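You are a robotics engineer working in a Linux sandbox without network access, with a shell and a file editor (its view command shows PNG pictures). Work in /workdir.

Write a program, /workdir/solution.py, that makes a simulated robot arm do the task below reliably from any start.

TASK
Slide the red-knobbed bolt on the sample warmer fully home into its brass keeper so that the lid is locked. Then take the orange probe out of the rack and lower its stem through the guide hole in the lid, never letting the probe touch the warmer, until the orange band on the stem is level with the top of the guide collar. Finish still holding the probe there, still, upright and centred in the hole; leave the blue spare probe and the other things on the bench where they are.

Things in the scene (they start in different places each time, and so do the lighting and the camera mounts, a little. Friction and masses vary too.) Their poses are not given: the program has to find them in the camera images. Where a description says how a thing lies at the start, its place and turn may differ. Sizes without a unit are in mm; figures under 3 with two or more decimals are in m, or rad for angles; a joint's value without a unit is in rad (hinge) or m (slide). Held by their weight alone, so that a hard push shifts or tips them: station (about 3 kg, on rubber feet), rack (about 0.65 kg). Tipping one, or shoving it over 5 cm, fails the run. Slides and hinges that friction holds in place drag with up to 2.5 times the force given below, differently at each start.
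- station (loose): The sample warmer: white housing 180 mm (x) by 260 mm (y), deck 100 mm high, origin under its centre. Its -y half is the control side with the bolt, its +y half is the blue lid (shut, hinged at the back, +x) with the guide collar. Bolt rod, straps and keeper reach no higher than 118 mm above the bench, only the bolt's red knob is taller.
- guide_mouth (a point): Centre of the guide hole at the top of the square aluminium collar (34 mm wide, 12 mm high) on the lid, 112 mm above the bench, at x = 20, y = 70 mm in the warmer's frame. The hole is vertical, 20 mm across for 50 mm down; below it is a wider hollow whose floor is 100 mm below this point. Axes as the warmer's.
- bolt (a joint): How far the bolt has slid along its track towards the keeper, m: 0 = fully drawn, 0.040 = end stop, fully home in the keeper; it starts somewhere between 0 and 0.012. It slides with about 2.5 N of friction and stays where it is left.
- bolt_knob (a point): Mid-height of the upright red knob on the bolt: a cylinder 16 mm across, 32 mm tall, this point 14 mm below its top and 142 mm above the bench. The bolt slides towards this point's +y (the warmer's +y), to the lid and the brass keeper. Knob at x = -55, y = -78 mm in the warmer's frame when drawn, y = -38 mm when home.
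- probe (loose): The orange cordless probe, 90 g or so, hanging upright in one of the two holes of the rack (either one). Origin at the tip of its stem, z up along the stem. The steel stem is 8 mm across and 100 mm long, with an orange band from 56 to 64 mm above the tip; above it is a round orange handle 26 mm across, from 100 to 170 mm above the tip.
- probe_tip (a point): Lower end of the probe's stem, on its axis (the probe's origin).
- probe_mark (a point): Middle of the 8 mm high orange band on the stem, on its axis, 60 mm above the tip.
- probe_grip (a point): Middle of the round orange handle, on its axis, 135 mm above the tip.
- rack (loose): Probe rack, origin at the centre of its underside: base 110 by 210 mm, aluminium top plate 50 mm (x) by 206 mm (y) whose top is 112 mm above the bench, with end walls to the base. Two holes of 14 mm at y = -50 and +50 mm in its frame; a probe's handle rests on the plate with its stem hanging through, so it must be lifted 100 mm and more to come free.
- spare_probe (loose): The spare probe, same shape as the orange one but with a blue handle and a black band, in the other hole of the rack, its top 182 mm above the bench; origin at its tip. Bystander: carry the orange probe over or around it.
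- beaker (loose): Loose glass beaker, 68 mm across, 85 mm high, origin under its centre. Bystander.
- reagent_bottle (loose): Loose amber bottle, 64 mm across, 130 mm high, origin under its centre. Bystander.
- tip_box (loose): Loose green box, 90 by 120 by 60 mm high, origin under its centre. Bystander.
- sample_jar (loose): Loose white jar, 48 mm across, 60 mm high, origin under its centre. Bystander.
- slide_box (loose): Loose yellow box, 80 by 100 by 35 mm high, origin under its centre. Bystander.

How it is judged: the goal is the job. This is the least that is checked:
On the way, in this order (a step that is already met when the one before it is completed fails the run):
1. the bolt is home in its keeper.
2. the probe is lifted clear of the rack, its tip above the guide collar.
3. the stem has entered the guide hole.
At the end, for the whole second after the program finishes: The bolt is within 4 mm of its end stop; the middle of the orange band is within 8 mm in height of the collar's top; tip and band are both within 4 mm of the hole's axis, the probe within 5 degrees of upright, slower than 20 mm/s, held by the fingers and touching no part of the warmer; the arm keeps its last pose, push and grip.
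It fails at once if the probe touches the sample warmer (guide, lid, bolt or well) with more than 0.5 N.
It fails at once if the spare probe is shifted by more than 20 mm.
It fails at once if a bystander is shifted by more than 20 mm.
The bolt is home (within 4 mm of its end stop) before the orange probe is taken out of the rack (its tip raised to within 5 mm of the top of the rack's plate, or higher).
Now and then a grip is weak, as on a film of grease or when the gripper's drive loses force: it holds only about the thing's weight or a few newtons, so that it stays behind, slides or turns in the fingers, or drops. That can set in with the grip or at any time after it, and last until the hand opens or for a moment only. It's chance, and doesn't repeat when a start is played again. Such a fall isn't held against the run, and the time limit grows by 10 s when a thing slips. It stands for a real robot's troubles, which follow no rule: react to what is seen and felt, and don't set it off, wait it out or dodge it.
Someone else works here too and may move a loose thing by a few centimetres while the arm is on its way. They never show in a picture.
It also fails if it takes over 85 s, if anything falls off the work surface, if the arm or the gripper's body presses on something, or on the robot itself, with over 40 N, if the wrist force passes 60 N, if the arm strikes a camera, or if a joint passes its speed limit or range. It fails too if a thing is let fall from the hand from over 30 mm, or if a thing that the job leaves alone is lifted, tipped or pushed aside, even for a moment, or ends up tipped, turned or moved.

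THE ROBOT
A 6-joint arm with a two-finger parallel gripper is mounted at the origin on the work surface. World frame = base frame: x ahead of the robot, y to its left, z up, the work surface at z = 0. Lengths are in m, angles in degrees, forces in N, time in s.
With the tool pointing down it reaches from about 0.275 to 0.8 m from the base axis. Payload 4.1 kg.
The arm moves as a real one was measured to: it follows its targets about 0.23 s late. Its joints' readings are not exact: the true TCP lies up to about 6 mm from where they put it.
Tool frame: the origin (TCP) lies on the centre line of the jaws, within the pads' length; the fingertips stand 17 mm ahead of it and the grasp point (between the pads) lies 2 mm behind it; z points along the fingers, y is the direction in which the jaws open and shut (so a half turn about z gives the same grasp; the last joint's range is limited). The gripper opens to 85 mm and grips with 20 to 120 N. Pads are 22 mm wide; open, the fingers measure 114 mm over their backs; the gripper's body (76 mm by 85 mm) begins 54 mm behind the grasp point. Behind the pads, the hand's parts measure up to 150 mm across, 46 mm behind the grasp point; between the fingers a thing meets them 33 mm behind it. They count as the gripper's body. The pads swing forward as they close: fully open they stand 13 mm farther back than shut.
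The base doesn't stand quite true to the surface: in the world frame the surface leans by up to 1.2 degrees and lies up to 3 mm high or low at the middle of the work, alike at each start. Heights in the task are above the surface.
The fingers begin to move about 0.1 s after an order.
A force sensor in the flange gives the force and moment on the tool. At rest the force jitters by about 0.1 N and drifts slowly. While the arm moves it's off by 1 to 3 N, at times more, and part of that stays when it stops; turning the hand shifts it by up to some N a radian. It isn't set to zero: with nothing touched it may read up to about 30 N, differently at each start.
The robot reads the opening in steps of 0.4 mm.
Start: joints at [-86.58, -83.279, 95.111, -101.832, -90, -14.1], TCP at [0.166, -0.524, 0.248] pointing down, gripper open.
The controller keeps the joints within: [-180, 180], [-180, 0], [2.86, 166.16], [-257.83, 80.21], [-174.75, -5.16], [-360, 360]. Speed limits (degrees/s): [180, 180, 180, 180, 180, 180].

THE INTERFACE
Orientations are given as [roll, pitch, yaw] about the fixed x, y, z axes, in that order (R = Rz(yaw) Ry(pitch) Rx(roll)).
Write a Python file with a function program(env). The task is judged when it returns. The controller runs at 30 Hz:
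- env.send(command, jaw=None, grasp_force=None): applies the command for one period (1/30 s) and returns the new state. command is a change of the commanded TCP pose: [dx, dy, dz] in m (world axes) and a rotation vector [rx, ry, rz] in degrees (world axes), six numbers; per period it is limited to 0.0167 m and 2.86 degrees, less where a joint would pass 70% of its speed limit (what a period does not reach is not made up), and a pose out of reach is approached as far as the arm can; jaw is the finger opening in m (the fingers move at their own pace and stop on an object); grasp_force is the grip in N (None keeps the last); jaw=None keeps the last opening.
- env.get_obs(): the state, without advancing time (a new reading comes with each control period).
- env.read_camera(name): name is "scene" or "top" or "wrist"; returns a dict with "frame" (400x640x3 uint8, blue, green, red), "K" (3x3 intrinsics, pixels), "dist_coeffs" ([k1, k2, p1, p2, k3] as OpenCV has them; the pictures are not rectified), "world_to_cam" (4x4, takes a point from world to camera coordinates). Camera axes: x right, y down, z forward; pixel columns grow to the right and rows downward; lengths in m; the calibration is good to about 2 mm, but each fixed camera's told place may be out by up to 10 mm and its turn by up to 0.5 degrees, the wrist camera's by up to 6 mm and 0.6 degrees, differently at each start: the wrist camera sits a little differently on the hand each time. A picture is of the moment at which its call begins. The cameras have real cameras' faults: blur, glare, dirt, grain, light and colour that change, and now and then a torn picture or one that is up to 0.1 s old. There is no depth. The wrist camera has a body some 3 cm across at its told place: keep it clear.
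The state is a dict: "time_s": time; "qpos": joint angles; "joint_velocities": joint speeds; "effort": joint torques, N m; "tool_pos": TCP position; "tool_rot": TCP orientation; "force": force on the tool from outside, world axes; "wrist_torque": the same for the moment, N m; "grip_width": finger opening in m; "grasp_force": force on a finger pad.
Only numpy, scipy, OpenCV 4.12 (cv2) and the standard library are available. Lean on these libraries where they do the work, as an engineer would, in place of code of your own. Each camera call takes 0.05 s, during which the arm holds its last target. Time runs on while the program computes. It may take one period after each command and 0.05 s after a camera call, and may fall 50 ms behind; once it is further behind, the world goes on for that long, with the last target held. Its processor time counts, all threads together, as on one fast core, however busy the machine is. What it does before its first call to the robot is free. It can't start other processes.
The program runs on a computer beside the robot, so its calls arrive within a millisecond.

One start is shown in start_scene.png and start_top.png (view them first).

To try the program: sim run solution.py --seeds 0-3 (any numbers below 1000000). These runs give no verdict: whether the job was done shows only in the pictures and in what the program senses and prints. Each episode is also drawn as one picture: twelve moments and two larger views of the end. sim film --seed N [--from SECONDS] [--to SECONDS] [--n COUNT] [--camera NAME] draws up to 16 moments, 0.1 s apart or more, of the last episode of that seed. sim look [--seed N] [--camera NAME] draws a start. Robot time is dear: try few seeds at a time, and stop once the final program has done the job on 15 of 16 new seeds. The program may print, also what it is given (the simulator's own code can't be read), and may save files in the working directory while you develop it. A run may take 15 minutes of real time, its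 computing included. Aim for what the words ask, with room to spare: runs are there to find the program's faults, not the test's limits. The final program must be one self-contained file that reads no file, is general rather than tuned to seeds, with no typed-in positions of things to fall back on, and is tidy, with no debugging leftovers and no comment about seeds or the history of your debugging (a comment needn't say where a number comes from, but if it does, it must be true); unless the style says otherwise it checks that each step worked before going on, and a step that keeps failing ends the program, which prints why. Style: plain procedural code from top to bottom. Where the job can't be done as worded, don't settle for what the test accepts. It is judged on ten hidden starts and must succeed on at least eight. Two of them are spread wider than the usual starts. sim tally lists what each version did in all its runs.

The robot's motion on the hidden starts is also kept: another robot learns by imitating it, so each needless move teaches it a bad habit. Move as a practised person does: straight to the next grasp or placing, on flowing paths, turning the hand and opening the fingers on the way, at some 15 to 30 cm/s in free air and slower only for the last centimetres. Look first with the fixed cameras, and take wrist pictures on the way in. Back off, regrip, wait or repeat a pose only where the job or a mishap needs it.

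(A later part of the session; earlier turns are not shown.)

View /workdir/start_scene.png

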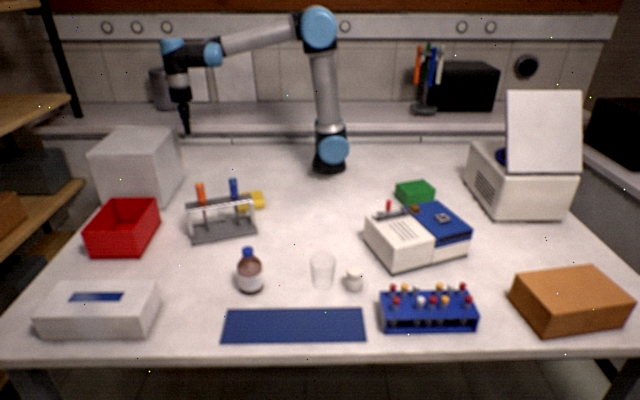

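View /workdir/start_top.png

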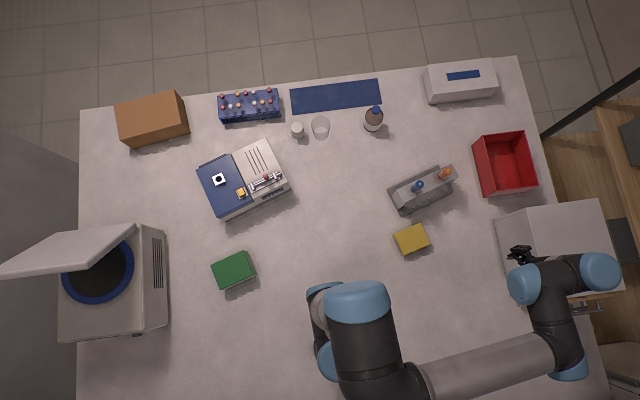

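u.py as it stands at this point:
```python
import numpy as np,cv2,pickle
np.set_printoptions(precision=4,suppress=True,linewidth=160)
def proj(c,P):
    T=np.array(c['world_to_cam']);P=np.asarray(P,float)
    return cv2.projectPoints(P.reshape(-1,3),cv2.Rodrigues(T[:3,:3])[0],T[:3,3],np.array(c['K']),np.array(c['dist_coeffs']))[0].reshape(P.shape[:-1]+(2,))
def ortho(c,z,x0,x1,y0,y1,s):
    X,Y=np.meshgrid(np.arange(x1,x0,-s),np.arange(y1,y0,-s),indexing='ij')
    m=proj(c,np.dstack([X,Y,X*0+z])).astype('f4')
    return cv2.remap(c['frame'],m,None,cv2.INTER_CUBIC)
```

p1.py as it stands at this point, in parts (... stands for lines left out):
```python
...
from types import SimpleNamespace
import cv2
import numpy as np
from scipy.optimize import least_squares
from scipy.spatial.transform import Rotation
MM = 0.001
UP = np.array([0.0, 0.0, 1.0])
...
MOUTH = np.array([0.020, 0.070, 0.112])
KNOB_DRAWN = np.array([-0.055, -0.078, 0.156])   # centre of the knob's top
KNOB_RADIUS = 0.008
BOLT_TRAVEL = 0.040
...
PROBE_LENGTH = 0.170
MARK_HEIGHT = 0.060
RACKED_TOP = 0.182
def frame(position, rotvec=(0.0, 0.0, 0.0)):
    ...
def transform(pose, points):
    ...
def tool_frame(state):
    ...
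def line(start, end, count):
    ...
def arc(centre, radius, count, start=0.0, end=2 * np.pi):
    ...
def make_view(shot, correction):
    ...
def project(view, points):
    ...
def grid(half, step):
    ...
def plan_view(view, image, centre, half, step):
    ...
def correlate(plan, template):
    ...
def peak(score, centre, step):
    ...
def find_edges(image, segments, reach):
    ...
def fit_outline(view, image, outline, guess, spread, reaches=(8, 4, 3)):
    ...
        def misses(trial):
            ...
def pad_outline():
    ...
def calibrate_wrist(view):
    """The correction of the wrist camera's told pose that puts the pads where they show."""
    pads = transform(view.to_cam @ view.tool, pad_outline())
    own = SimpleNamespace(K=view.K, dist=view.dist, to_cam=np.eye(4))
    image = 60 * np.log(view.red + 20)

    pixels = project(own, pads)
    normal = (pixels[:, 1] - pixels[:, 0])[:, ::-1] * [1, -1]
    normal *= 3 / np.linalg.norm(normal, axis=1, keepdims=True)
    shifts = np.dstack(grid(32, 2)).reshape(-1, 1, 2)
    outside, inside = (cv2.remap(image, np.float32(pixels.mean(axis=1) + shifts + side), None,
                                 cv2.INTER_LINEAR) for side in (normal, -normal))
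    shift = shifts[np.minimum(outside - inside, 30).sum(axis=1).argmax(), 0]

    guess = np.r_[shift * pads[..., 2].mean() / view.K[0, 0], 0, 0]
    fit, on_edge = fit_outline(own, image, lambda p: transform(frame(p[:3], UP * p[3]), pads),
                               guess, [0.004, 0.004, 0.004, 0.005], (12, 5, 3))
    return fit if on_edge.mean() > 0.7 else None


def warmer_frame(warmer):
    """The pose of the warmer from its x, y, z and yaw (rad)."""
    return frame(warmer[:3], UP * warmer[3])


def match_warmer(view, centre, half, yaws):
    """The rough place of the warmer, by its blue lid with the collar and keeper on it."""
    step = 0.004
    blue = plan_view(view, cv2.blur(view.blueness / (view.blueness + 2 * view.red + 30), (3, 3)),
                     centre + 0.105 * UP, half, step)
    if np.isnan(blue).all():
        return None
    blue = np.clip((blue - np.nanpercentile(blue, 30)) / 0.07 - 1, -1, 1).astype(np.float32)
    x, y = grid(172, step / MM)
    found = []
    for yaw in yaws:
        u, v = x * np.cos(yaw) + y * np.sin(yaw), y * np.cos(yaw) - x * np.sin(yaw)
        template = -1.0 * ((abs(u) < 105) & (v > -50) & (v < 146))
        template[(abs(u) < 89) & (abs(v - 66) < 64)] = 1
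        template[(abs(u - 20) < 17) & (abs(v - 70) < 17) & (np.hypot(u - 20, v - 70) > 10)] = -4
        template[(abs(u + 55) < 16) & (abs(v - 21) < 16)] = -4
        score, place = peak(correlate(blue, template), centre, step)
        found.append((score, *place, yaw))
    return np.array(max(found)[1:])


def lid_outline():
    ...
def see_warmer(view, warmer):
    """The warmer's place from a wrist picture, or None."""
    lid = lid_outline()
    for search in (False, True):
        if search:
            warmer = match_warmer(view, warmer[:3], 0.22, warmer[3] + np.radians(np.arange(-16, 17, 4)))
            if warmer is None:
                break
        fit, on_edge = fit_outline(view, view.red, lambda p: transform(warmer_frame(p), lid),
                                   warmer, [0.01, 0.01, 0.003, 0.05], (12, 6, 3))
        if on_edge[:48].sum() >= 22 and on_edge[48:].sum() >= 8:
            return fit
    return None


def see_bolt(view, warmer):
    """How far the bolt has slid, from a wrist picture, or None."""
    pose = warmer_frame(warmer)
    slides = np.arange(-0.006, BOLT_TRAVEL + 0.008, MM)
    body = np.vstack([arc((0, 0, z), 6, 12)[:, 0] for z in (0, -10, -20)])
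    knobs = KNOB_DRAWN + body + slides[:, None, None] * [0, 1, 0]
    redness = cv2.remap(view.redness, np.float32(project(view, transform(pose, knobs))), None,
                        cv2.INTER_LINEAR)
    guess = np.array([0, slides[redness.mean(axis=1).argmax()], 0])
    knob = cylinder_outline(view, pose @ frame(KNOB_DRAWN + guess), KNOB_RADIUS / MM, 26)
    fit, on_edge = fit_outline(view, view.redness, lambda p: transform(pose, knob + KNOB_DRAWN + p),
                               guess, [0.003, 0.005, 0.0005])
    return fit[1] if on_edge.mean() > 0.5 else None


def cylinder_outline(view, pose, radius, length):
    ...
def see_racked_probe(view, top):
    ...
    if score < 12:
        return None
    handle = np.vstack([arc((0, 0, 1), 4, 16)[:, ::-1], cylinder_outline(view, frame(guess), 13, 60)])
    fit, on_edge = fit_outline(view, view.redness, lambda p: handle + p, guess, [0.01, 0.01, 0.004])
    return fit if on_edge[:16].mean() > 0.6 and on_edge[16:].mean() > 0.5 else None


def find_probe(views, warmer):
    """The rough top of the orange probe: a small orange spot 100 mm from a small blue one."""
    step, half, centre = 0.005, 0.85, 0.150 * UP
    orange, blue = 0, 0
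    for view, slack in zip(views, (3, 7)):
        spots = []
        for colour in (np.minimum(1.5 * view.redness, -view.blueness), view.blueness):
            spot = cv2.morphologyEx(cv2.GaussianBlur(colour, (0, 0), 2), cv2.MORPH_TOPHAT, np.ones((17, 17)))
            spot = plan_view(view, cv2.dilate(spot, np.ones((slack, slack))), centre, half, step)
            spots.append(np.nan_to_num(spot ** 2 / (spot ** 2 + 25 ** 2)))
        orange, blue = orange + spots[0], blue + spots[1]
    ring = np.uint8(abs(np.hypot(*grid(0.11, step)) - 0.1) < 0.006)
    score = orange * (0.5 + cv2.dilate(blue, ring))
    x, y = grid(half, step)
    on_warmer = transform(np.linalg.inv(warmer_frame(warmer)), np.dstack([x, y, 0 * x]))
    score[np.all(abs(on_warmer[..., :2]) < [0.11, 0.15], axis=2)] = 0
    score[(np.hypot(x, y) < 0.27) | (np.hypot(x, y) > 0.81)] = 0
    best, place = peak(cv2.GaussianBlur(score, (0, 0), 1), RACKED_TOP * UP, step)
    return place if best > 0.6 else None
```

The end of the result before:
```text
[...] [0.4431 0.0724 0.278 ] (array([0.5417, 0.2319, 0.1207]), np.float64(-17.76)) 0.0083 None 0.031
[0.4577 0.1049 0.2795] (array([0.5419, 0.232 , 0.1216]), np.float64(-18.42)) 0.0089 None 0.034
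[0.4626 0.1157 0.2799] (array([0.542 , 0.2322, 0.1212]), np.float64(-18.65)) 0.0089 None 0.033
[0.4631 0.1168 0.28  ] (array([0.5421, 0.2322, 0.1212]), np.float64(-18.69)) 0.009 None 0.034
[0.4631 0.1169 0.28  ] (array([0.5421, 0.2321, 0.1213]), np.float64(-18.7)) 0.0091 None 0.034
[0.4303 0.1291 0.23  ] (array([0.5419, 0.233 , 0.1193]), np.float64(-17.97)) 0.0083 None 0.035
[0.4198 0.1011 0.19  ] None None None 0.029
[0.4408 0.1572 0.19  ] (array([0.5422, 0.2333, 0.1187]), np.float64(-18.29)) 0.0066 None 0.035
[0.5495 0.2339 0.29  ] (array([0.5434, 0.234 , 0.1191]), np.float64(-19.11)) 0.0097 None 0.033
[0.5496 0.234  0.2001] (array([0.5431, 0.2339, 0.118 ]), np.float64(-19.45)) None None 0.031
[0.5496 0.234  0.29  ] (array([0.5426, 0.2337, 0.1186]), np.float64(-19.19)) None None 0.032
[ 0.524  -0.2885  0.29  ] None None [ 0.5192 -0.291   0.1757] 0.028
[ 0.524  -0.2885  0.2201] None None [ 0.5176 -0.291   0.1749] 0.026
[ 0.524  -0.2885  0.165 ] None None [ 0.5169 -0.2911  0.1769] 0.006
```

```bash
cd /workdir; cat > t3.py <<'E'
from p1 import *
import pickle,time,u
st,im=pickle.load(open('d/r32479622.pkl','rb'))
v=make_view(im[2],np.eye(4));v.tool=tool_frame(im[2]['obs']);c=calibrate_wrist(v);C=frame(c[:3],UP*c[3])
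V=[make_view(i,C) for i in im[-3:]]
s=least_squares(lambda q:np.concatenate([project(c,q)-h for c,h in zip(V,[(355.5,185.5),(370,244),(394.5,340)])]),[.52,-.29,.18]);print(s.x,s.fun)
o=[]
for v,i in zip(V[1:],im[-2:]):
    S=4;b=cv2.resize(i['frame'],None,fx=S,fy=S,interpolation=2)
    for z,r in((0,4),(-1,13),(-71,13)):
        for q in project(v,arc((0,0,z),r,40)[:,0]+s.x):cv2.circle(b,tuple(((q+.5)*S).astype(int)),2,(255,0,0),-1)
    o.append(b[140*S:400*S,315*S:465*S])
o.append(cv2.cvtColor(cv2.resize(np.clip(v.redness+110,0,255).astype('u1'),None,fx=S,fy=S),8)[140*S:400*S,315*S:465*S])
cv2.imwrite('m.png',np.hstack(o))
E
python3 t3.py
```

View /workdir/m.png

```text
[ 0.5215 -0.2916  0.1844] [ 0.1128 -0.3947  0.2851  0.3548 -0.2503 -0.0482]
```

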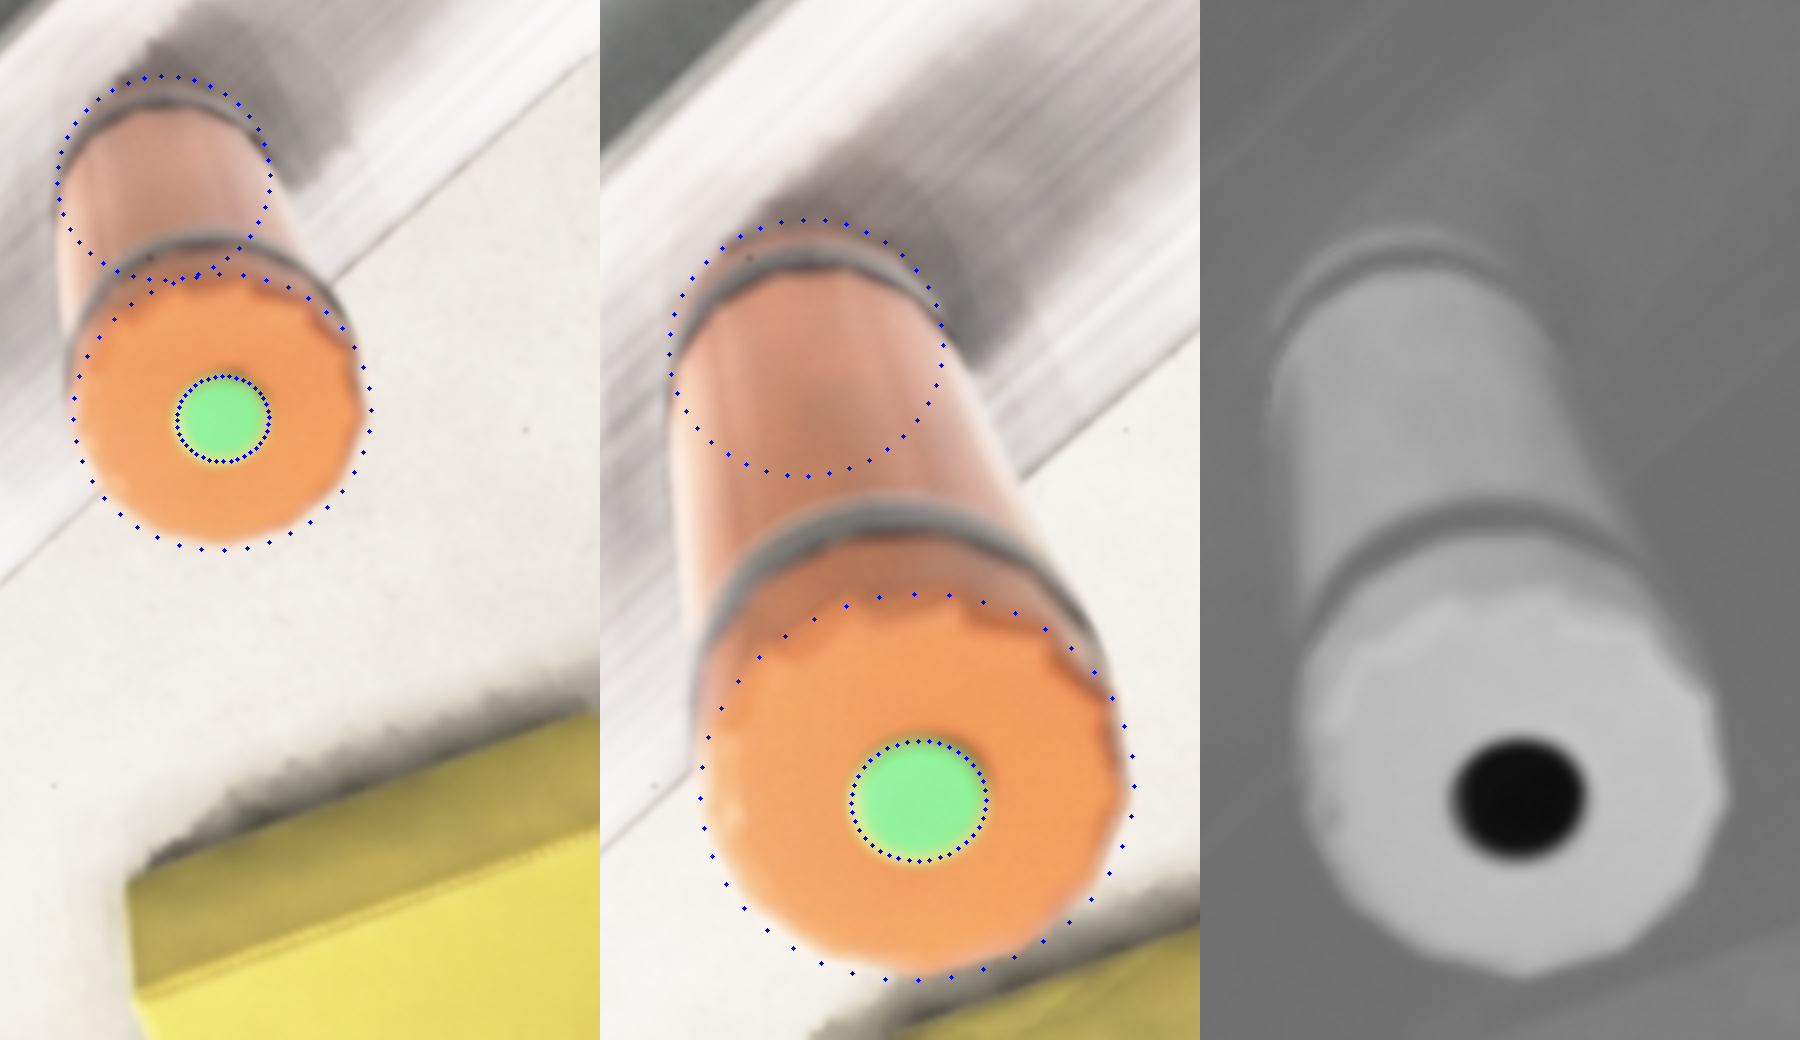

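```bash
cd /workdir; python3 - <<'E'
s=open('p1.py').read()
def rep(a,b):
    global s
    assert a in s,a
    s=s.replace(a,b)
rep('''    """The pose of the warmer from its x, y, z and yaw (rad)."""
    return frame(warmer[:3], UP * warmer[3])''','''    """The pose of the warmer from its x, y, z, yaw and lean about x and y (rad)."""
    return frame(warmer[:3], (*warmer[4:], 0)) @ frame(0, UP * warmer[3])''')
rep("found.append((score, *place, yaw))","found.append((score, *place, yaw, 0, 0))")
rep("[0.01, 0.01, 0.003, 0.05], (12","[0.01, 0.01, 0.003, 0.05, 0.006, 0.006], (12")
rep("return fit if on_edge.mean() > 0.7 else None","return frame(fit[:3], UP * fit[3]) if on_edge.mean() > 0.7 else None")
a=s.index("    knob = cylinder_outline");b=s.index("def find_probe")
s=s[:a]+'''    rim = arc(KNOB_DRAWN / MM, 7.8, 32)
    fit, on_edge = fit_outline(view, view.redness, lambda p: transform(pose, rim + p),
                               guess, [0.003, 0.005, 0.0001], (12, 5, 3))
    return fit[1] if on_edge.mean() > 0.5 and redness.mean(axis=1).max() > redness.min() + 15 else None


def see_dot(view, near, half):
    """Where the green dot on the orange handle shows at the level of near, or None."""
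    step = 0.0015
    radius = np.hypot(*grid(0.013, step))
    dot, ring = radius < 0.004, (radius > 0.006) & (radius < 0.012)
    plan = plan_view(view, view.redness, near, half, step)
    around = correlate(plan, ring / ring.sum())
    score, guess = peak(np.minimum(around, around - correlate(plan, dot / dot.sum())), near, step)
    if score < 12:
        return None
    rim = arc((0, 0, 0), 4, 20)[:, ::-1]
    fit, on_edge = fit_outline(view, view.redness, lambda p: guess + rim * p[2] + (p[0], p[1], 0),
                               [0, 0, 1], [0.005, 0.005, 0.2], (6, 3))
    return guess + (fit[0], fit[1], 0) if on_edge.mean() > 0.8 else None


def triangulate(sightings, height):
    """The point at about height where the sight lines (eye, point, trust) meet."""
    eyes, points, trust = map(np.array, zip(*sightings))
    rays = (points - eyes) / np.linalg.norm(points - eyes, axis=1, keepdims=True)

    def misses(point):
        return np.r_[(np.cross(point - eyes, rays) * trust[:, None]).ravel(), (point[2] - height) / 0.008]

    return least_squares(misses, points[-1], loss="soft_l1", x_scale=MM).x


'''+s[b:]
a=s.index("    ring = np.uint8(abs(np.hypot(*grid(0.11");
s=s[:a]+'''    x, y = grid(half, step)
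    on_warmer = transform(np.linalg.inv(warmer_frame(warmer)), np.dstack([x, y, 0 * x]))
    free = np.any(abs(on_warmer[..., :2]) > [0.11, 0.15], axis=2) & (abs(np.hypot(x, y) - 0.54) < 0.27)
    ring = np.uint8(abs(np.hypot(*grid(0.11, step)) - 0.1) < 0.006)
    score = orange * free * (0.5 + cv2.dilate(blue * free, ring))
    best, place = peak(cv2.GaussianBlur(score, (0, 0), 1), RACKED_TOP * UP, step)
    return place if best > 0.6 else None

'''
open('p1.py','w').write(s)
E
cat > p2.py <<'E'

# ------------------------------------------------------------------ motion
# A hand pose is x, y, z and yaw (rad), with the fingers pointing down.

PERIOD = 1 / 30
RAMP = 0.4
CRUISE = 0.26


def hand_pose(state):
    return np.r_[state["tool_pos"], np.radians(state["tool_rot"][2])]


def now(arm):
    return arm.state["time_s"]


def stroke(arm, goal, speed=CRUISE, start=None):
    """Add a smooth stroke to goal; returns the time at which a next one blends in."""
    start = now(arm) if start is None else max(start, now(arm))
    change = goal - arm.goal
    duration = max(np.linalg.norm(change[:3]) / speed, abs(change[3]) / 0.7, 0.02)
    arm.strokes.append((start, duration, change))
    arm.goal = np.array(goal, float)
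    return start + duration


def planned_pose(arm, time):
    def ramped(t):
        u = min(max(t / RAMP, 0), 1)
        return RAMP * (u ** 3 - u ** 4 / 2) + max(t - RAMP, 0)

    pose = arm.goal.copy()
    for start, duration, change in arm.strokes:
        pose -= change * (1 - (ramped(time - start) - ramped(time - start - duration)) / duration)
    return pose


def halt(arm):
    arm.strokes, arm.goal = [], arm.sent.copy()


def tick(arm, lead=0.0):
    """Send one period of the planned path, within what the controller passes on in full."""
    time = arm.env.get_obs()["time_s"] + PERIOD + lead
    step = planned_pose(arm, time) - arm.sent
    length, turn = np.linalg.norm(step[:3]), abs(step[3])
    wrist = turn + length / np.hypot(*arm.sent[:2])
    elbow = length / (0.4 * np.sin(np.radians(arm.state["qpos"][2]) / 2))
    step /= max(1, length / 0.0165, turn / 0.049, wrist / 0.071, elbow / 0.071)
    arm.state = arm.env.send([*step[:3], 0, 0, np.degrees(step[3])], jaw=arm.jaw, grasp_force=GRIP_FORCE)
    arm.sent = arm.sent + step
    arm.strokes = [s for s in arm.strokes if time < s[0] + s[1] + RAMP]


def run_until(arm, time):
    while now(arm) < time:
        tick(arm)


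def arrived(arm, within=0.0007):
    return not arm.strokes and np.linalg.norm(arm.state["tool_pos"] - arm.goal[:3]) < within


def look(arm):
    """Move on for three periods, then take a wrist picture."""
    tick(arm)
    tick(arm)
    before = arm.state
    tick(arm, lead=0.025)
    view = make_view(arm.env.read_camera("wrist"), arm.correction)
    view.tool = tool_frame(arm.state)
    view.speed = np.linalg.norm(arm.state["tool_pos"] - before["tool_pos"]) / PERIOD
    arm.state = arm.env.get_obs()
    return view

E
cat > p3.py <<'E'
GRIP_FORCE=80
OPENING=0.05
def home_in(arm, sight, gate, slow):
    goals=[];stage=0;blend=0;t0=now(arm)
    while np.linalg.norm(arm.state["tool_pos"][:2]-arm.goal[:2])>0.10: tick(arm)
    while now(arm)<t0+10:
        goal=sight(look(arm))
        if goal is not None:
            goals.append(goal)
            if np.linalg.norm((goal-arm.goal)[:2])>0.0004: stroke(arm,np.r_[goal[:2],arm.goal[2],goal[3] if stage<2 else arm.goal[3]],0.15)
        steady=len(goals)>1 and np.linalg.norm(goals[-1][:2]-goals[-2][:2])<(0.01,0.002,1)[stage]
        if stage==0 and steady:
            blend=stroke(arm,np.r_[arm.goal[:2],goals[-1][2]+gate,arm.goal[3]],0.16);stage=1
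        elif stage==1 and steady and now(arm)>blend-0.15:
            stroke(arm,np.r_[arm.goal[:2],goals[-1][2],arm.goal[3]],slow,blend);stage=2
        elif stage==2 and abs(arm.state['tool_pos'][2]-arm.goal[2])<0.004: return
    raise RuntimeError('lost')
def program(env):
    np.set_printoptions(precision=4,suppress=True,linewidth=170)
    views=[make_view(env.read_camera(n),np.eye(4)) for n in("top","scene","wrist")]
    views[2].tool=tool_frame(env.get_obs())
    warmer=match_warmer(views[0],np.array([.4,0,0]),.6,np.radians(np.arange(-90,91,6)))
    top=find_probe(views[:2],warmer)
    corr=calibrate_wrist(views[2]);state=env.get_obs()
    arm=SimpleNamespace(env=env,state=state,sent=hand_pose(state),goal=hand_pose(state),strokes=[],jaw=OPENING,correction=corr)
    def at(slide): return np.r_[transform(warmer_frame(warmer),KNOB_DRAWN+(0,slide+OPENING/2-KNOB_RADIUS,-0.011)),warmer[3]]
    g=at(-.008);g[2]=.27;stroke(arm,g)
    def s1(v):
        w=see_warmer(v,warmer)
        if w is None: print('none');return
        warmer[:]=w;print(round(now(arm),2),arm.state['tool_pos'],at(0),w[4:],see_bolt(v,w));return at(-.008)
    home_in(arm,s1,.04,.09)
    f0=arm.state['force'];ax=warmer_frame(warmer)[:3,1]
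    t=stroke(arm,at(.035),.06);stroke(arm,at(.044),.01,t)
    while not arrived(arm):
        tick(arm);f=(f0-arm.state['force'])@ax;print('%.1f:%.1f:%.1f'%((arm.state['tool_pos']-at(0)[:3])@ax*1e3,f,arm.state['grip_width']*1e3),end=' ')
        if f>10:break
    halt(arm);arm.goal=hand_pose(arm.state);stroke(arm,at(.03),.1)
    t=stroke(arm,np.r_[arm.goal[:2],.28,arm.goal[3]],.2,now(arm)+.15)
    stroke(arm,np.r_[top[:2],.28,arm.goal[3]],start=now(arm)+.6)
    for i in range(8):
        v=look(arm);w=see_warmer(v,warmer);print('bolt',see_bolt(v,warmer),None if w is None else see_bolt(v,w))
    S=[]
    def s2(v):
        p=see_dot(v,top,.08)
        if p is None: print('none');return
        S.append((v.eye,p,1/(.0002+.004*v.speed)));top[:]=triangulate(S,RACKED_TOP);print(round(now(arm),2),arm.state['tool_pos'],p,top)
        return np.r_[top-.027*UP,arm.goal[3]]
    home_in(arm,s2,.05,.08)
    arm.jaw=0;t=now(arm)
    while now(arm)<t+.7: tick(arm);print('%.1f:%.0f'%(arm.state['grip_width']*1e3,arm.state['grasp_force']),end=' ')
    held=transform(np.linalg.inv(tool_frame(arm.state)),top);print(held);held[1]=0
    def dot(v):
        p=see_dot(v,transform(v.tool,held),.03);print('dot',round(now(arm),2),None if p is None else transform(np.linalg.inv(v.tool),p),arm.state['grasp_force'],arm.state['grip_width'])
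    dot(look(arm))
    def ins(): return np.r_[transform(warmer_frame(warmer),MOUTH)+.11*UP-tool_frame(arm.state)[:3,:3]@held,arm.goal[3]]
    t=stroke(arm,arm.goal+[0,0,.195,0],.2);g=ins();g[2]=arm.goal[2];t=stroke(arm,g,start=t)
    while now(arm)<t: dot(look(arm))
    def s3(v):
        w=see_warmer(v,warmer)
        if w is None: print('none');return
        warmer[:]=w;print(round(now(arm),2),arm.state['tool_pos'],ins(),w[3:]);return ins()
    home_in(arm,s3,.08,.06)
    run_until(arm,now(arm)+.4);dot(look(arm));env.read_camera('scene')
E
cat p1.py p2.py p3.py rec.py > t.py; sim run t.py --seeds 1
```

```text
seed 1: ran (20.47 s, 0.38 s of it while the program computed)
  peaks (forces smoothed over 0.04 s; joint_speed as a share of its limit): {'wrist_N': 6.06, 'joint_speed': 0.23}
  printed:
    none
    none
    4.08 [0.5187 0.22   0.2699] [0.5254 0.221  0.1511 0.3182] [-0.      0.0192] 0.0024503743923448436
    4.23 [0.5204 0.2237 0.27  ] [0.5275 0.2159 0.1561 0.3313] [ 0.0031 -0.024 ] 0.00842290927726964
    4.38 [0.5218 0.2233 0.2699] [0.5272 0.2155 0.1564 0.3284] [ 0.0045 -0.0287] 0.008506029002946086
    4.53 [0.5248 0.2185 0.2677] [0.5269 0.2151 0.1563 0.3257] [ 0.0064 -0.0308] 0.008574999928037083
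    4.68 [0.528  0.2127 0.2579] [0.5264 0.2148 0.1556 0.3241] [ 0.0074 -0.0317] 0.008597121285950074
    4.83 [0.5295 0.2095 0.2396] [0.5265 0.2145 0.1555 0.3241] [ 0.0072 -0.0322] 0.008824424680131481
    none
    none
    none
    none
    none
    none
    -7.8:0.3:50.2 -7.8:0.6:50.2 -7.8:0.6:50.2 -7.8:0.5:50.2 -7.7:0.3:50.2 -7.6:0.4:50.2 -7.5:0.2:50.2 -7.2:0.7:50.2 -6.9:0.9:50.2 -6.4:0.9:50.2 -5.7:0.4:50.2 -4.8:0.4:50.2 -3.8:1.0:50.2 -2.6:0.0:50.2 -1.2:0.0:50.2 0.3:0.4:50.2 1.9:0.6:50.2 3.7:0.4:50.2 5.4:0.7:50.2 7.2:0.0:50.2 9.1:4.7:50.2 10.7:4.7:50.2 12.6:5.2:50.2 14.5:4.4:50.2 16.4:4.0:50.2 18.3:4.5:50.2 20.3:4.7:50.2 22.2:4.6:50.2 24.0:5.1:50.2 25.7:5.0:50.2 27.3:4.7:50.2 28.8:3.9:50.2 30.1:3.7:50.2 31.3:3.8:50.2 32.3:4.2:50.2 33.2:3.9:50.2 34.0:3.9:50.2 34.7:4.3:50.2 35.3:4.4:50.2 35.9:4.7:50.2 36.3:4.3:50.2 36.8:4.0:50.2 37.2:4.0:50.2 37.6:4.3:50.2 38.0:4.5:50.2 38.4:4.6:50.2 38.8:4.5:50.2 39.1:4.2:50.2 39.5:4.4:50.2 39.8:4.5:50.2 40.2:4.2:50.2 40.5:4.3:50.2 40.8:4.0:50.2 41.1:4.1:50.2 41.5:4.0:50.2 41.8:4.0:50.2 42.1:4.1:50.2 42.3:4.6:50.2 42.6:4.4:50.2 42.7:4.2:50.2 42.9:4.3:50.2 43.1:4.2:50.2 43.2:4.1:50.2 43.3:4.2:50.2 43.3:4.3:50.2 43.4:4.3:50.2 43.4:4.5:50.2 43.5:4.3:50.2 bolt 0.044786000641292456 None
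    bolt 0.04467272830948344 None
    bolt 0.04460828482575687 None
    bolt None None
    bolt 0.04388841616372123 0.04246508681183077
    bolt 0.04362167110000261 0.04263391364789525
    bolt 0.042942800073035296 None
    bolt 0.04194791600185114 None
    10.27 [ 0.4361 -0.0693  0.2801] [ 0.4279 -0.1338  0.182 ] [ 0.4279 -0.1338  0.182 ]
    10.42 [ 0.4278 -0.0997  0.28  ] [ 0.4251 -0.1333  0.182 ] [ 0.4264 -0.1332  0.1828]
    10.57 [ 0.4239 -0.1177  0.2799] [ 0.4252 -0.1332  0.1828] [ 0.4255 -0.1332  0.1828]
    10.72 [ 0.4246 -0.1268  0.2777] [ 0.425  -0.133   0.1828] [ 0.4254 -0.133   0.1834]
    10.87 [ 0.4259 -0.1313  0.2678] [ 0.4251 -0.1329  0.1834] [ 0.4254 -0.1329  0.1837]
    11.02 [ 0.4261 -0.1328  0.2496] [ 0.4253 -0.1328  0.1837] [ 0.4254 -0.1328  0.1839]
    11.17 [ 0.426  -0.1333  0.2283] [ 0.4253 -0.1328  0.1839] [ 0.4255 -0.1328  0.1841]
    11.32 [ 0.4259 -0.1334  0.2093] [ 0.4254 -0.1326  0.1841] [ 0.4255 -0.1327  0.1842]
    11.47 [ 0.4258 -0.1333  0.1943] [ 0.4255 -0.1326  0.1842] [ 0.4255 -0.1327  0.1841]
    11.62 [ 0.4257 -0.1331  0.1814] [ 0.4254 -0.1325  0.1841] [ 0.4254 -0.1327  0.1841]
    11.77 [ 0.4256 -0.1329  0.1698] [ 0.4254 -0.1325  0.1841] [ 0.4254 -0.1327  0.1841]
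    11.92 [ 0.4255 -0.1328  0.1619] [ 0.4255 -0.1324  0.1841] [ 0.4253 -0.1327  0.1838]
    12.07 [ 0.4254 -0.1328  0.1583] [ 0.4254 -0.1325  0.1838] [ 0.4253 -0.1327  0.1836]
    50.2:0 50.2:0 50.2:0 46.6:0 41.9:0 36.7:0 31.6:0 26.9:0 24.5:78 24.5:78 24.5:78 24.5:78 24.5:78 24.5:78 24.5:78 24.5:78 24.5:78 24.5:78 24.5:78 24.5:78 24.5:78 [-0.0003 -0.0003 -0.0266]
    dot 12.92 [ 0.     -0.     -0.0266] 78.0623996257782 0.02449
    dot 13.07 [-0.     -0.     -0.0266] 78.22320342063904 0.02449
    dot 13.22 [ 0.     -0.     -0.0266] 78.37714433670044 0.02449
    dot 13.37 [-0.     -0.     -0.0266] 78.38269114494324 0.02449
    dot 13.52 [-0.     -0.     -0.0266] 78.38749766349792 0.02449
    dot 13.67 [ 0.0001 -0.     -0.0266] 78.38714718818665 0.02449
    dot 13.82 [ 0.0001  0.     -0.0266] 78.38879227638245 0.02449
    dot 13.97 [ 0.0001 -0.     -0.0266] 78.38830232620239 0.02449
    dot 14.12 [ 0.0001 -0.     -0.0266] 78.38912844657898 0.02449
    dot 14.27 [ 0.0001 -0.0001 -0.0266] 78.3898401260376 0.02449
    dot 14.42 [ 0.0001 -0.     -0.0266] 78.39038729667664 0.02449
    dot 14.57 [ 0.0002 -0.0001 -0.0266] 78.39082360267639 0.02449
    dot 14.72 [ 0.0002 -0.     -0.0266] 78.37888598442078 0.02449
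    dot 14.87 [ 0.0002 -0.0001 -0.0266] 78.37271332740784 0.02449
    dot 15.02 [ 0.0002 -0.0001 -0.0266] 78.3728814125061 0.02449
    dot 15.17 [ 0.0001 -0.0001 -0.0266] 78.37409734725952 0.02449
    dot 15.32 [ 0.0001 -0.0001 -0.0266] 78.3745801448822 0.02449
    dot 15.47 [ 0.0001 -0.     -0.0266] 78.37610721588135 0.02449
    dot 15.62 [ 0.0001 -0.     -0.0266] 78.37756633758545 0.02449
    dot 15.77 [ 0.0001 -0.     -0.0266] 78.377845287323 0.02449
    dot 15.92 [ 0.0001 -0.     -0.0266] 78.3777666091919 0.02449
    16.07 [0.5433 0.3054 0.3523] [0.5576 0.3666 0.2093 0.3241] [ 0.3315 -0.0219 -0.0318]
    16.22 [0.5512 0.3365 0.3521] [0.5578 0.367  0.2087 0.3241] [ 0.3312 -0.0296 -0.0298]
    16.37 [0.5553 0.3546 0.3516] [0.558  0.3672 0.208  0.3241] [ 0.3261 -0.0323 -0.029 ]
    16.52 [0.5569 0.3625 0.3493] [0.558  0.3671 0.2073 0.3241] [ 0.3249 -0.0312 -0.0306]
    16.67 [0.5577 0.3656 0.3395] [0.558  0.3671 0.2073 0.3241] [ 0.324  -0.031  -0.0303]
    16.82 [0.558  0.3667 0.3215] [0.5581 0.3671 0.2071 0.3241] [ 0.3238 -0.0343 -0.0229]
    16.97 [0.5581 0.367  0.3021] [0.5579 0.3671 0.205  0.3241] [ 0.3227 -0.027  -0.0411]
    17.12 [0.558  0.367  0.2869] [0.5579 0.3672 0.2059 0.3241] [ 0.3227 -0.0265 -0.0395]
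    17.27 [0.5579 0.367  0.2757] [0.5579 0.3671 0.2054 0.3241] [ 0.3248 -0.0218 -0.0422]
    17.42 [0.5579 0.367  0.266 ] [0.5579 0.3671 0.2058 0.3241] [ 0.3231 -0.021  -0.0393]
    17.57 [0.5579 0.367  0.2569] [0.558  0.3672 0.2054 0.3241] [ 0.3241 -0.019  -0.0372]
    17.72 [0.5579 0.367  0.2478] [0.5581 0.3672 0.2057 0.3241] [ 0.3257 -0.0226 -0.0247]
    17.87 [0.5578 0.367  0.2388] [0.5582 0.3672 0.2056 0.3241] [ 0.3261 -0.0252 -0.0115]
    18.02 [0.5578 0.367  0.2298] [0.5582 0.3673 0.2056 0.3241] [ 0.3255 -0.0278 -0.0046]
    18.17 [0.5579 0.367  0.2209] [0.5581 0.3672 0.2048 0.3241] [ 0.3263 -0.0179 -0.021 ]
    18.32 [0.558  0.3671 0.2135] [0.5582 0.3672 0.2047 0.3241] [ 0.3254 -0.0176 -0.022 ]
    18.47 [0.5581 0.3672 0.2093] [0.5583 0.3673 0.2048 0.3241] [ 0.3244 -0.0159 -0.021 ]
    dot 19.02 [ 0.0001 -0.     -0.0266] 78.38888168334961 0.02449
    REC 07971088
seed 1 drawn, picture: /workdir/pics/film_14_1.png
1 run
```

```bash
cd /workdir; cat > sh.py <<'E'
import sys
from u import *
st,im=pickle.load(open(f'd/r{sys.argv[1]}.pkl','rb'))
im=[i for i in im if i['name']=='wrist'];f=[]
for t in sys.argv[2:]:
    i=min(im,key=lambda i:abs(i['obs']['time_s']-float(t)));f.append(cv2.putText(i['frame'].copy(),'%.2f'%i['obs']['time_s'],(5,20),0,.6,(0,255,0),2))
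cv2.imwrite('m.png',np.vstack([np.hstack(f[i:i+2]) for i in range(0,len(f),2)]))
E
python3 sh.py 07971088 4.38 5.0 8.6 9.2 12.9 14.3 16.5 17.1 17.5 19
```

View /workdir/m.png

View /workdir/pics/film_14_1.png

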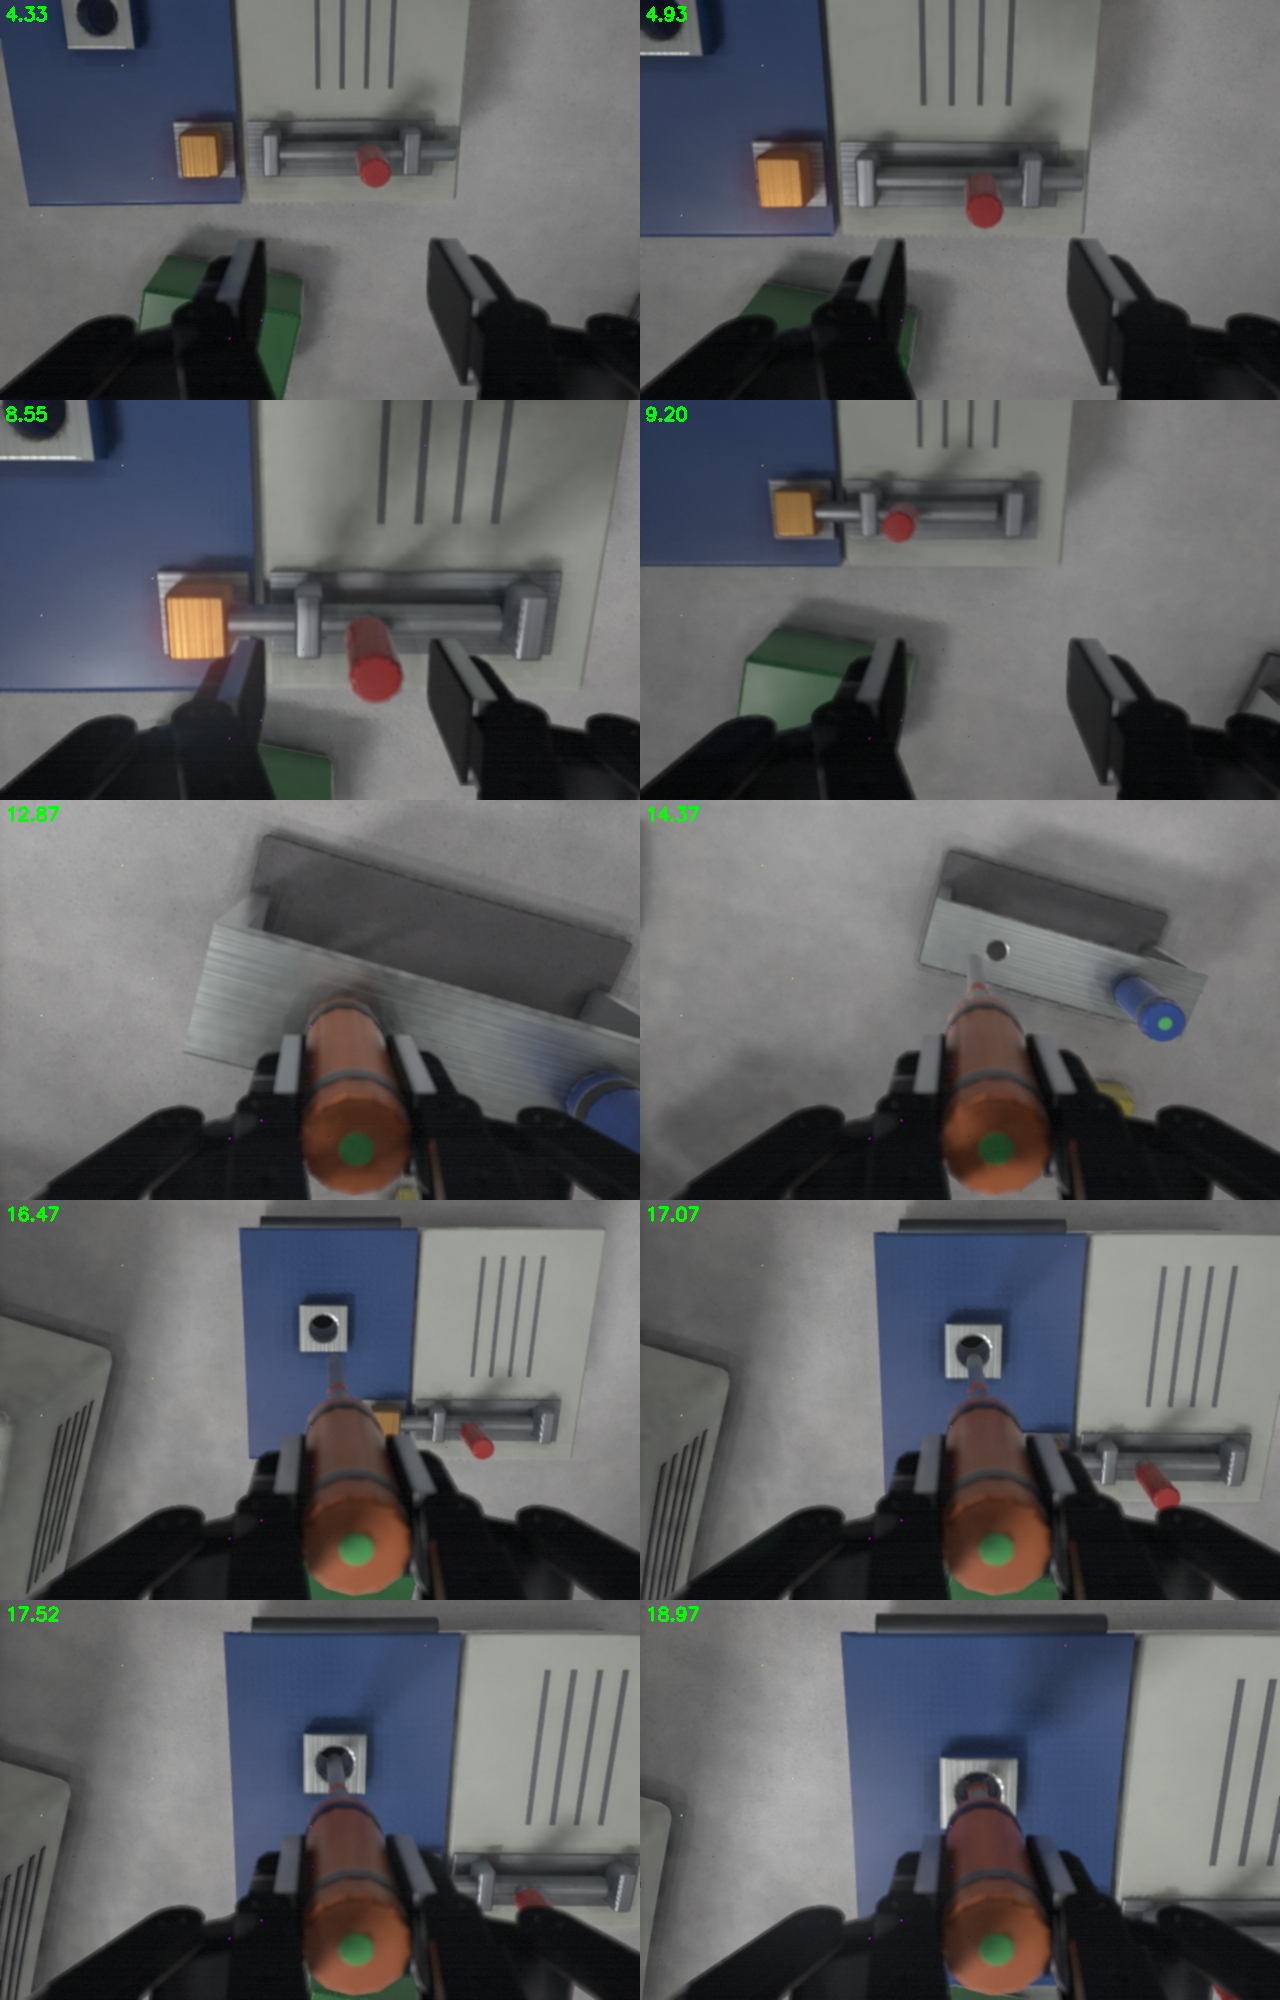

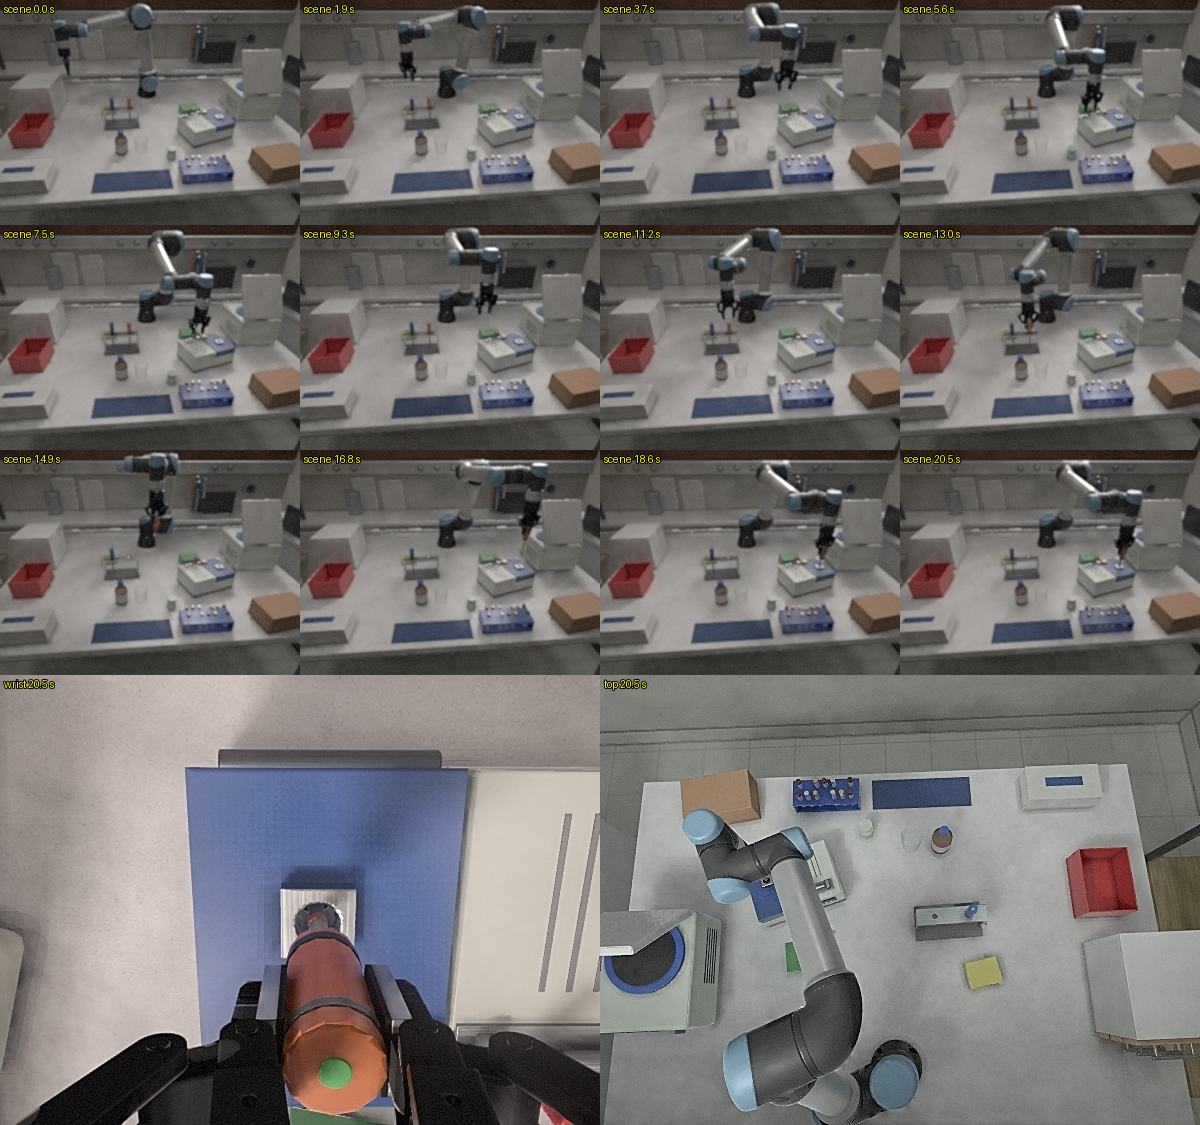

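```bash
cd /workdir; cat > ba2.py <<'E'
from p1 import *
import pickle,u,sys
def model(g):
    h,r,yi,yo,xf,xb,zl,v0,dv,wv=g
    collar=[(20+h,70+h,112),(20-h,70+h,112),(20-h,70-h,112),(20+h,70-h,112)]
    rim=[(xb,yi,zl),(xf,yi,zl),(xf,yo,zl),(xb,yo,zl)]
    return np.vstack([arc(MOUTH/MM,r,24)[:,::-1]]+[line(collar[i-1],collar[i],8)[1:-1] for i in range(4)]+[line(rim[i-1],rim[i],12) for i in range(4)]
      +[line((65,v0-k*dv-wv,zl),(-15,v0-k*dv-wv,zl),4) for k in range(4)]+[line((-15,v0-k*dv+wv,zl),(65,v0-k*dv+wv,zl),4) for k in range(4)])
for tag,w0,sel in(('32479622',[.502,.1735,.005,-.33,0,0],lambda i:i['obs']['tool_pos'][1]>.09),('07971088',[.561,.294,.007,.324,0,0],lambda i:i['obs']['tool_pos'][1]>.2 and not 9<i['obs']['time_s']<16.3 and i['obs']['time_s']<17.3)):
    st,im=pickle.load(open(f'd/r{tag}.pkl','rb'))
    v=make_view(im[2],np.eye(4));v.tool=tool_frame(im[2]['obs']);C=calibrate_wrist(v)
    V=[make_view(i,C) for i in im if i['name']=='wrist' and sel(i)]
    g0=np.array([17.3,10.3,-1,130,-89,89,100,-46,14,1.2]);p=np.r_[w0,g0,0,0,0]
    def pj(v,p,M):
        piv=np.array([.011,.03,.138]);D=frame(piv)@frame(0,p[-3:])@frame(-piv)
        return project(SimpleNamespace(K=v.K,dist=v.dist,to_cam=D@v.to_cam),transform(warmer_frame(p[:6]),M))
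    for reach in(8,4,3,3):
        E=[]
        for v in V:
            S=pj(v,p,model(p[6:16]));e,n,ok=find_edges(cv2.GaussianBlur(v.red,(0,0),1.2),S,reach);E.append((e,n,ok&(e>10).all(1)&(e<[630,235]).all(1)))
        def res(p):
            M=model(p[6:16]).mean(1)
            return np.concatenate([((pj(v,p,M)-e)*n).sum(1)[ok] for v,(e,n,ok) in zip(V,E)]+[(p[6:16]-g0)/3,p[-3:]/.005])
        s=least_squares(res,p,loss='soft_l1',f_scale=.4,x_scale='jac');p=s.x
    print(np.median(abs(s.fun)),p[:6],p[6:16],np.degrees(p[-3:]))
v=make_view(im[-2],C)
o=[]
for t in(14.4,15.3,16.2,16.5,17.3,19):
    i=min([i for i in im if i['name']=='wrist'],key=lambda i:abs(i['obs']['time_s']-t));v=make_view(i,C);S=6;b=cv2.resize(i['frame'],None,fx=S,fy=S,interpolation=2);b=cv2.convertScaleAbs(b,alpha=1.5)
    for z,r in((170,4),(110,4),(70,13)):
        for q in project(v,transform(tool_frame(i['obs']),arc((0,0,z-26.6),r,16)[:,0])):cv2.circle(b,tuple(((q+.5)*S).astype(int)),1,(0,255,0),-1)
    o.append(b[130*S:230*S,295*S:380*S])
cv2.imwrite('m.png',np.vstack([np.hstack(o[:3]),np.hstack(o[3:])]))
E
python3 ba2.py
```

View /workdir/m.png

```text
0.25841420524248787 [ 0.5026  0.1753  0.0036 -0.334   0.0114 -0.0159] [ 17.5011  10.2462  -0.2982 129.6711 -84.0229  90.4092 100.0678 -45.4865  14.0806   1.2442] [-0.1521 -0.1171 -0.132 ]
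0.2607505263847031 [ 0.5607  0.2939  0.0062  0.3183 -0.0012 -0.0067] [ 17.1984  10.7184  -0.591  130.3605 -90.5079  90.5169  99.1507 -45.4189  14.0328   1.5563] [-0.1085  0.1044 -0.3817]
```

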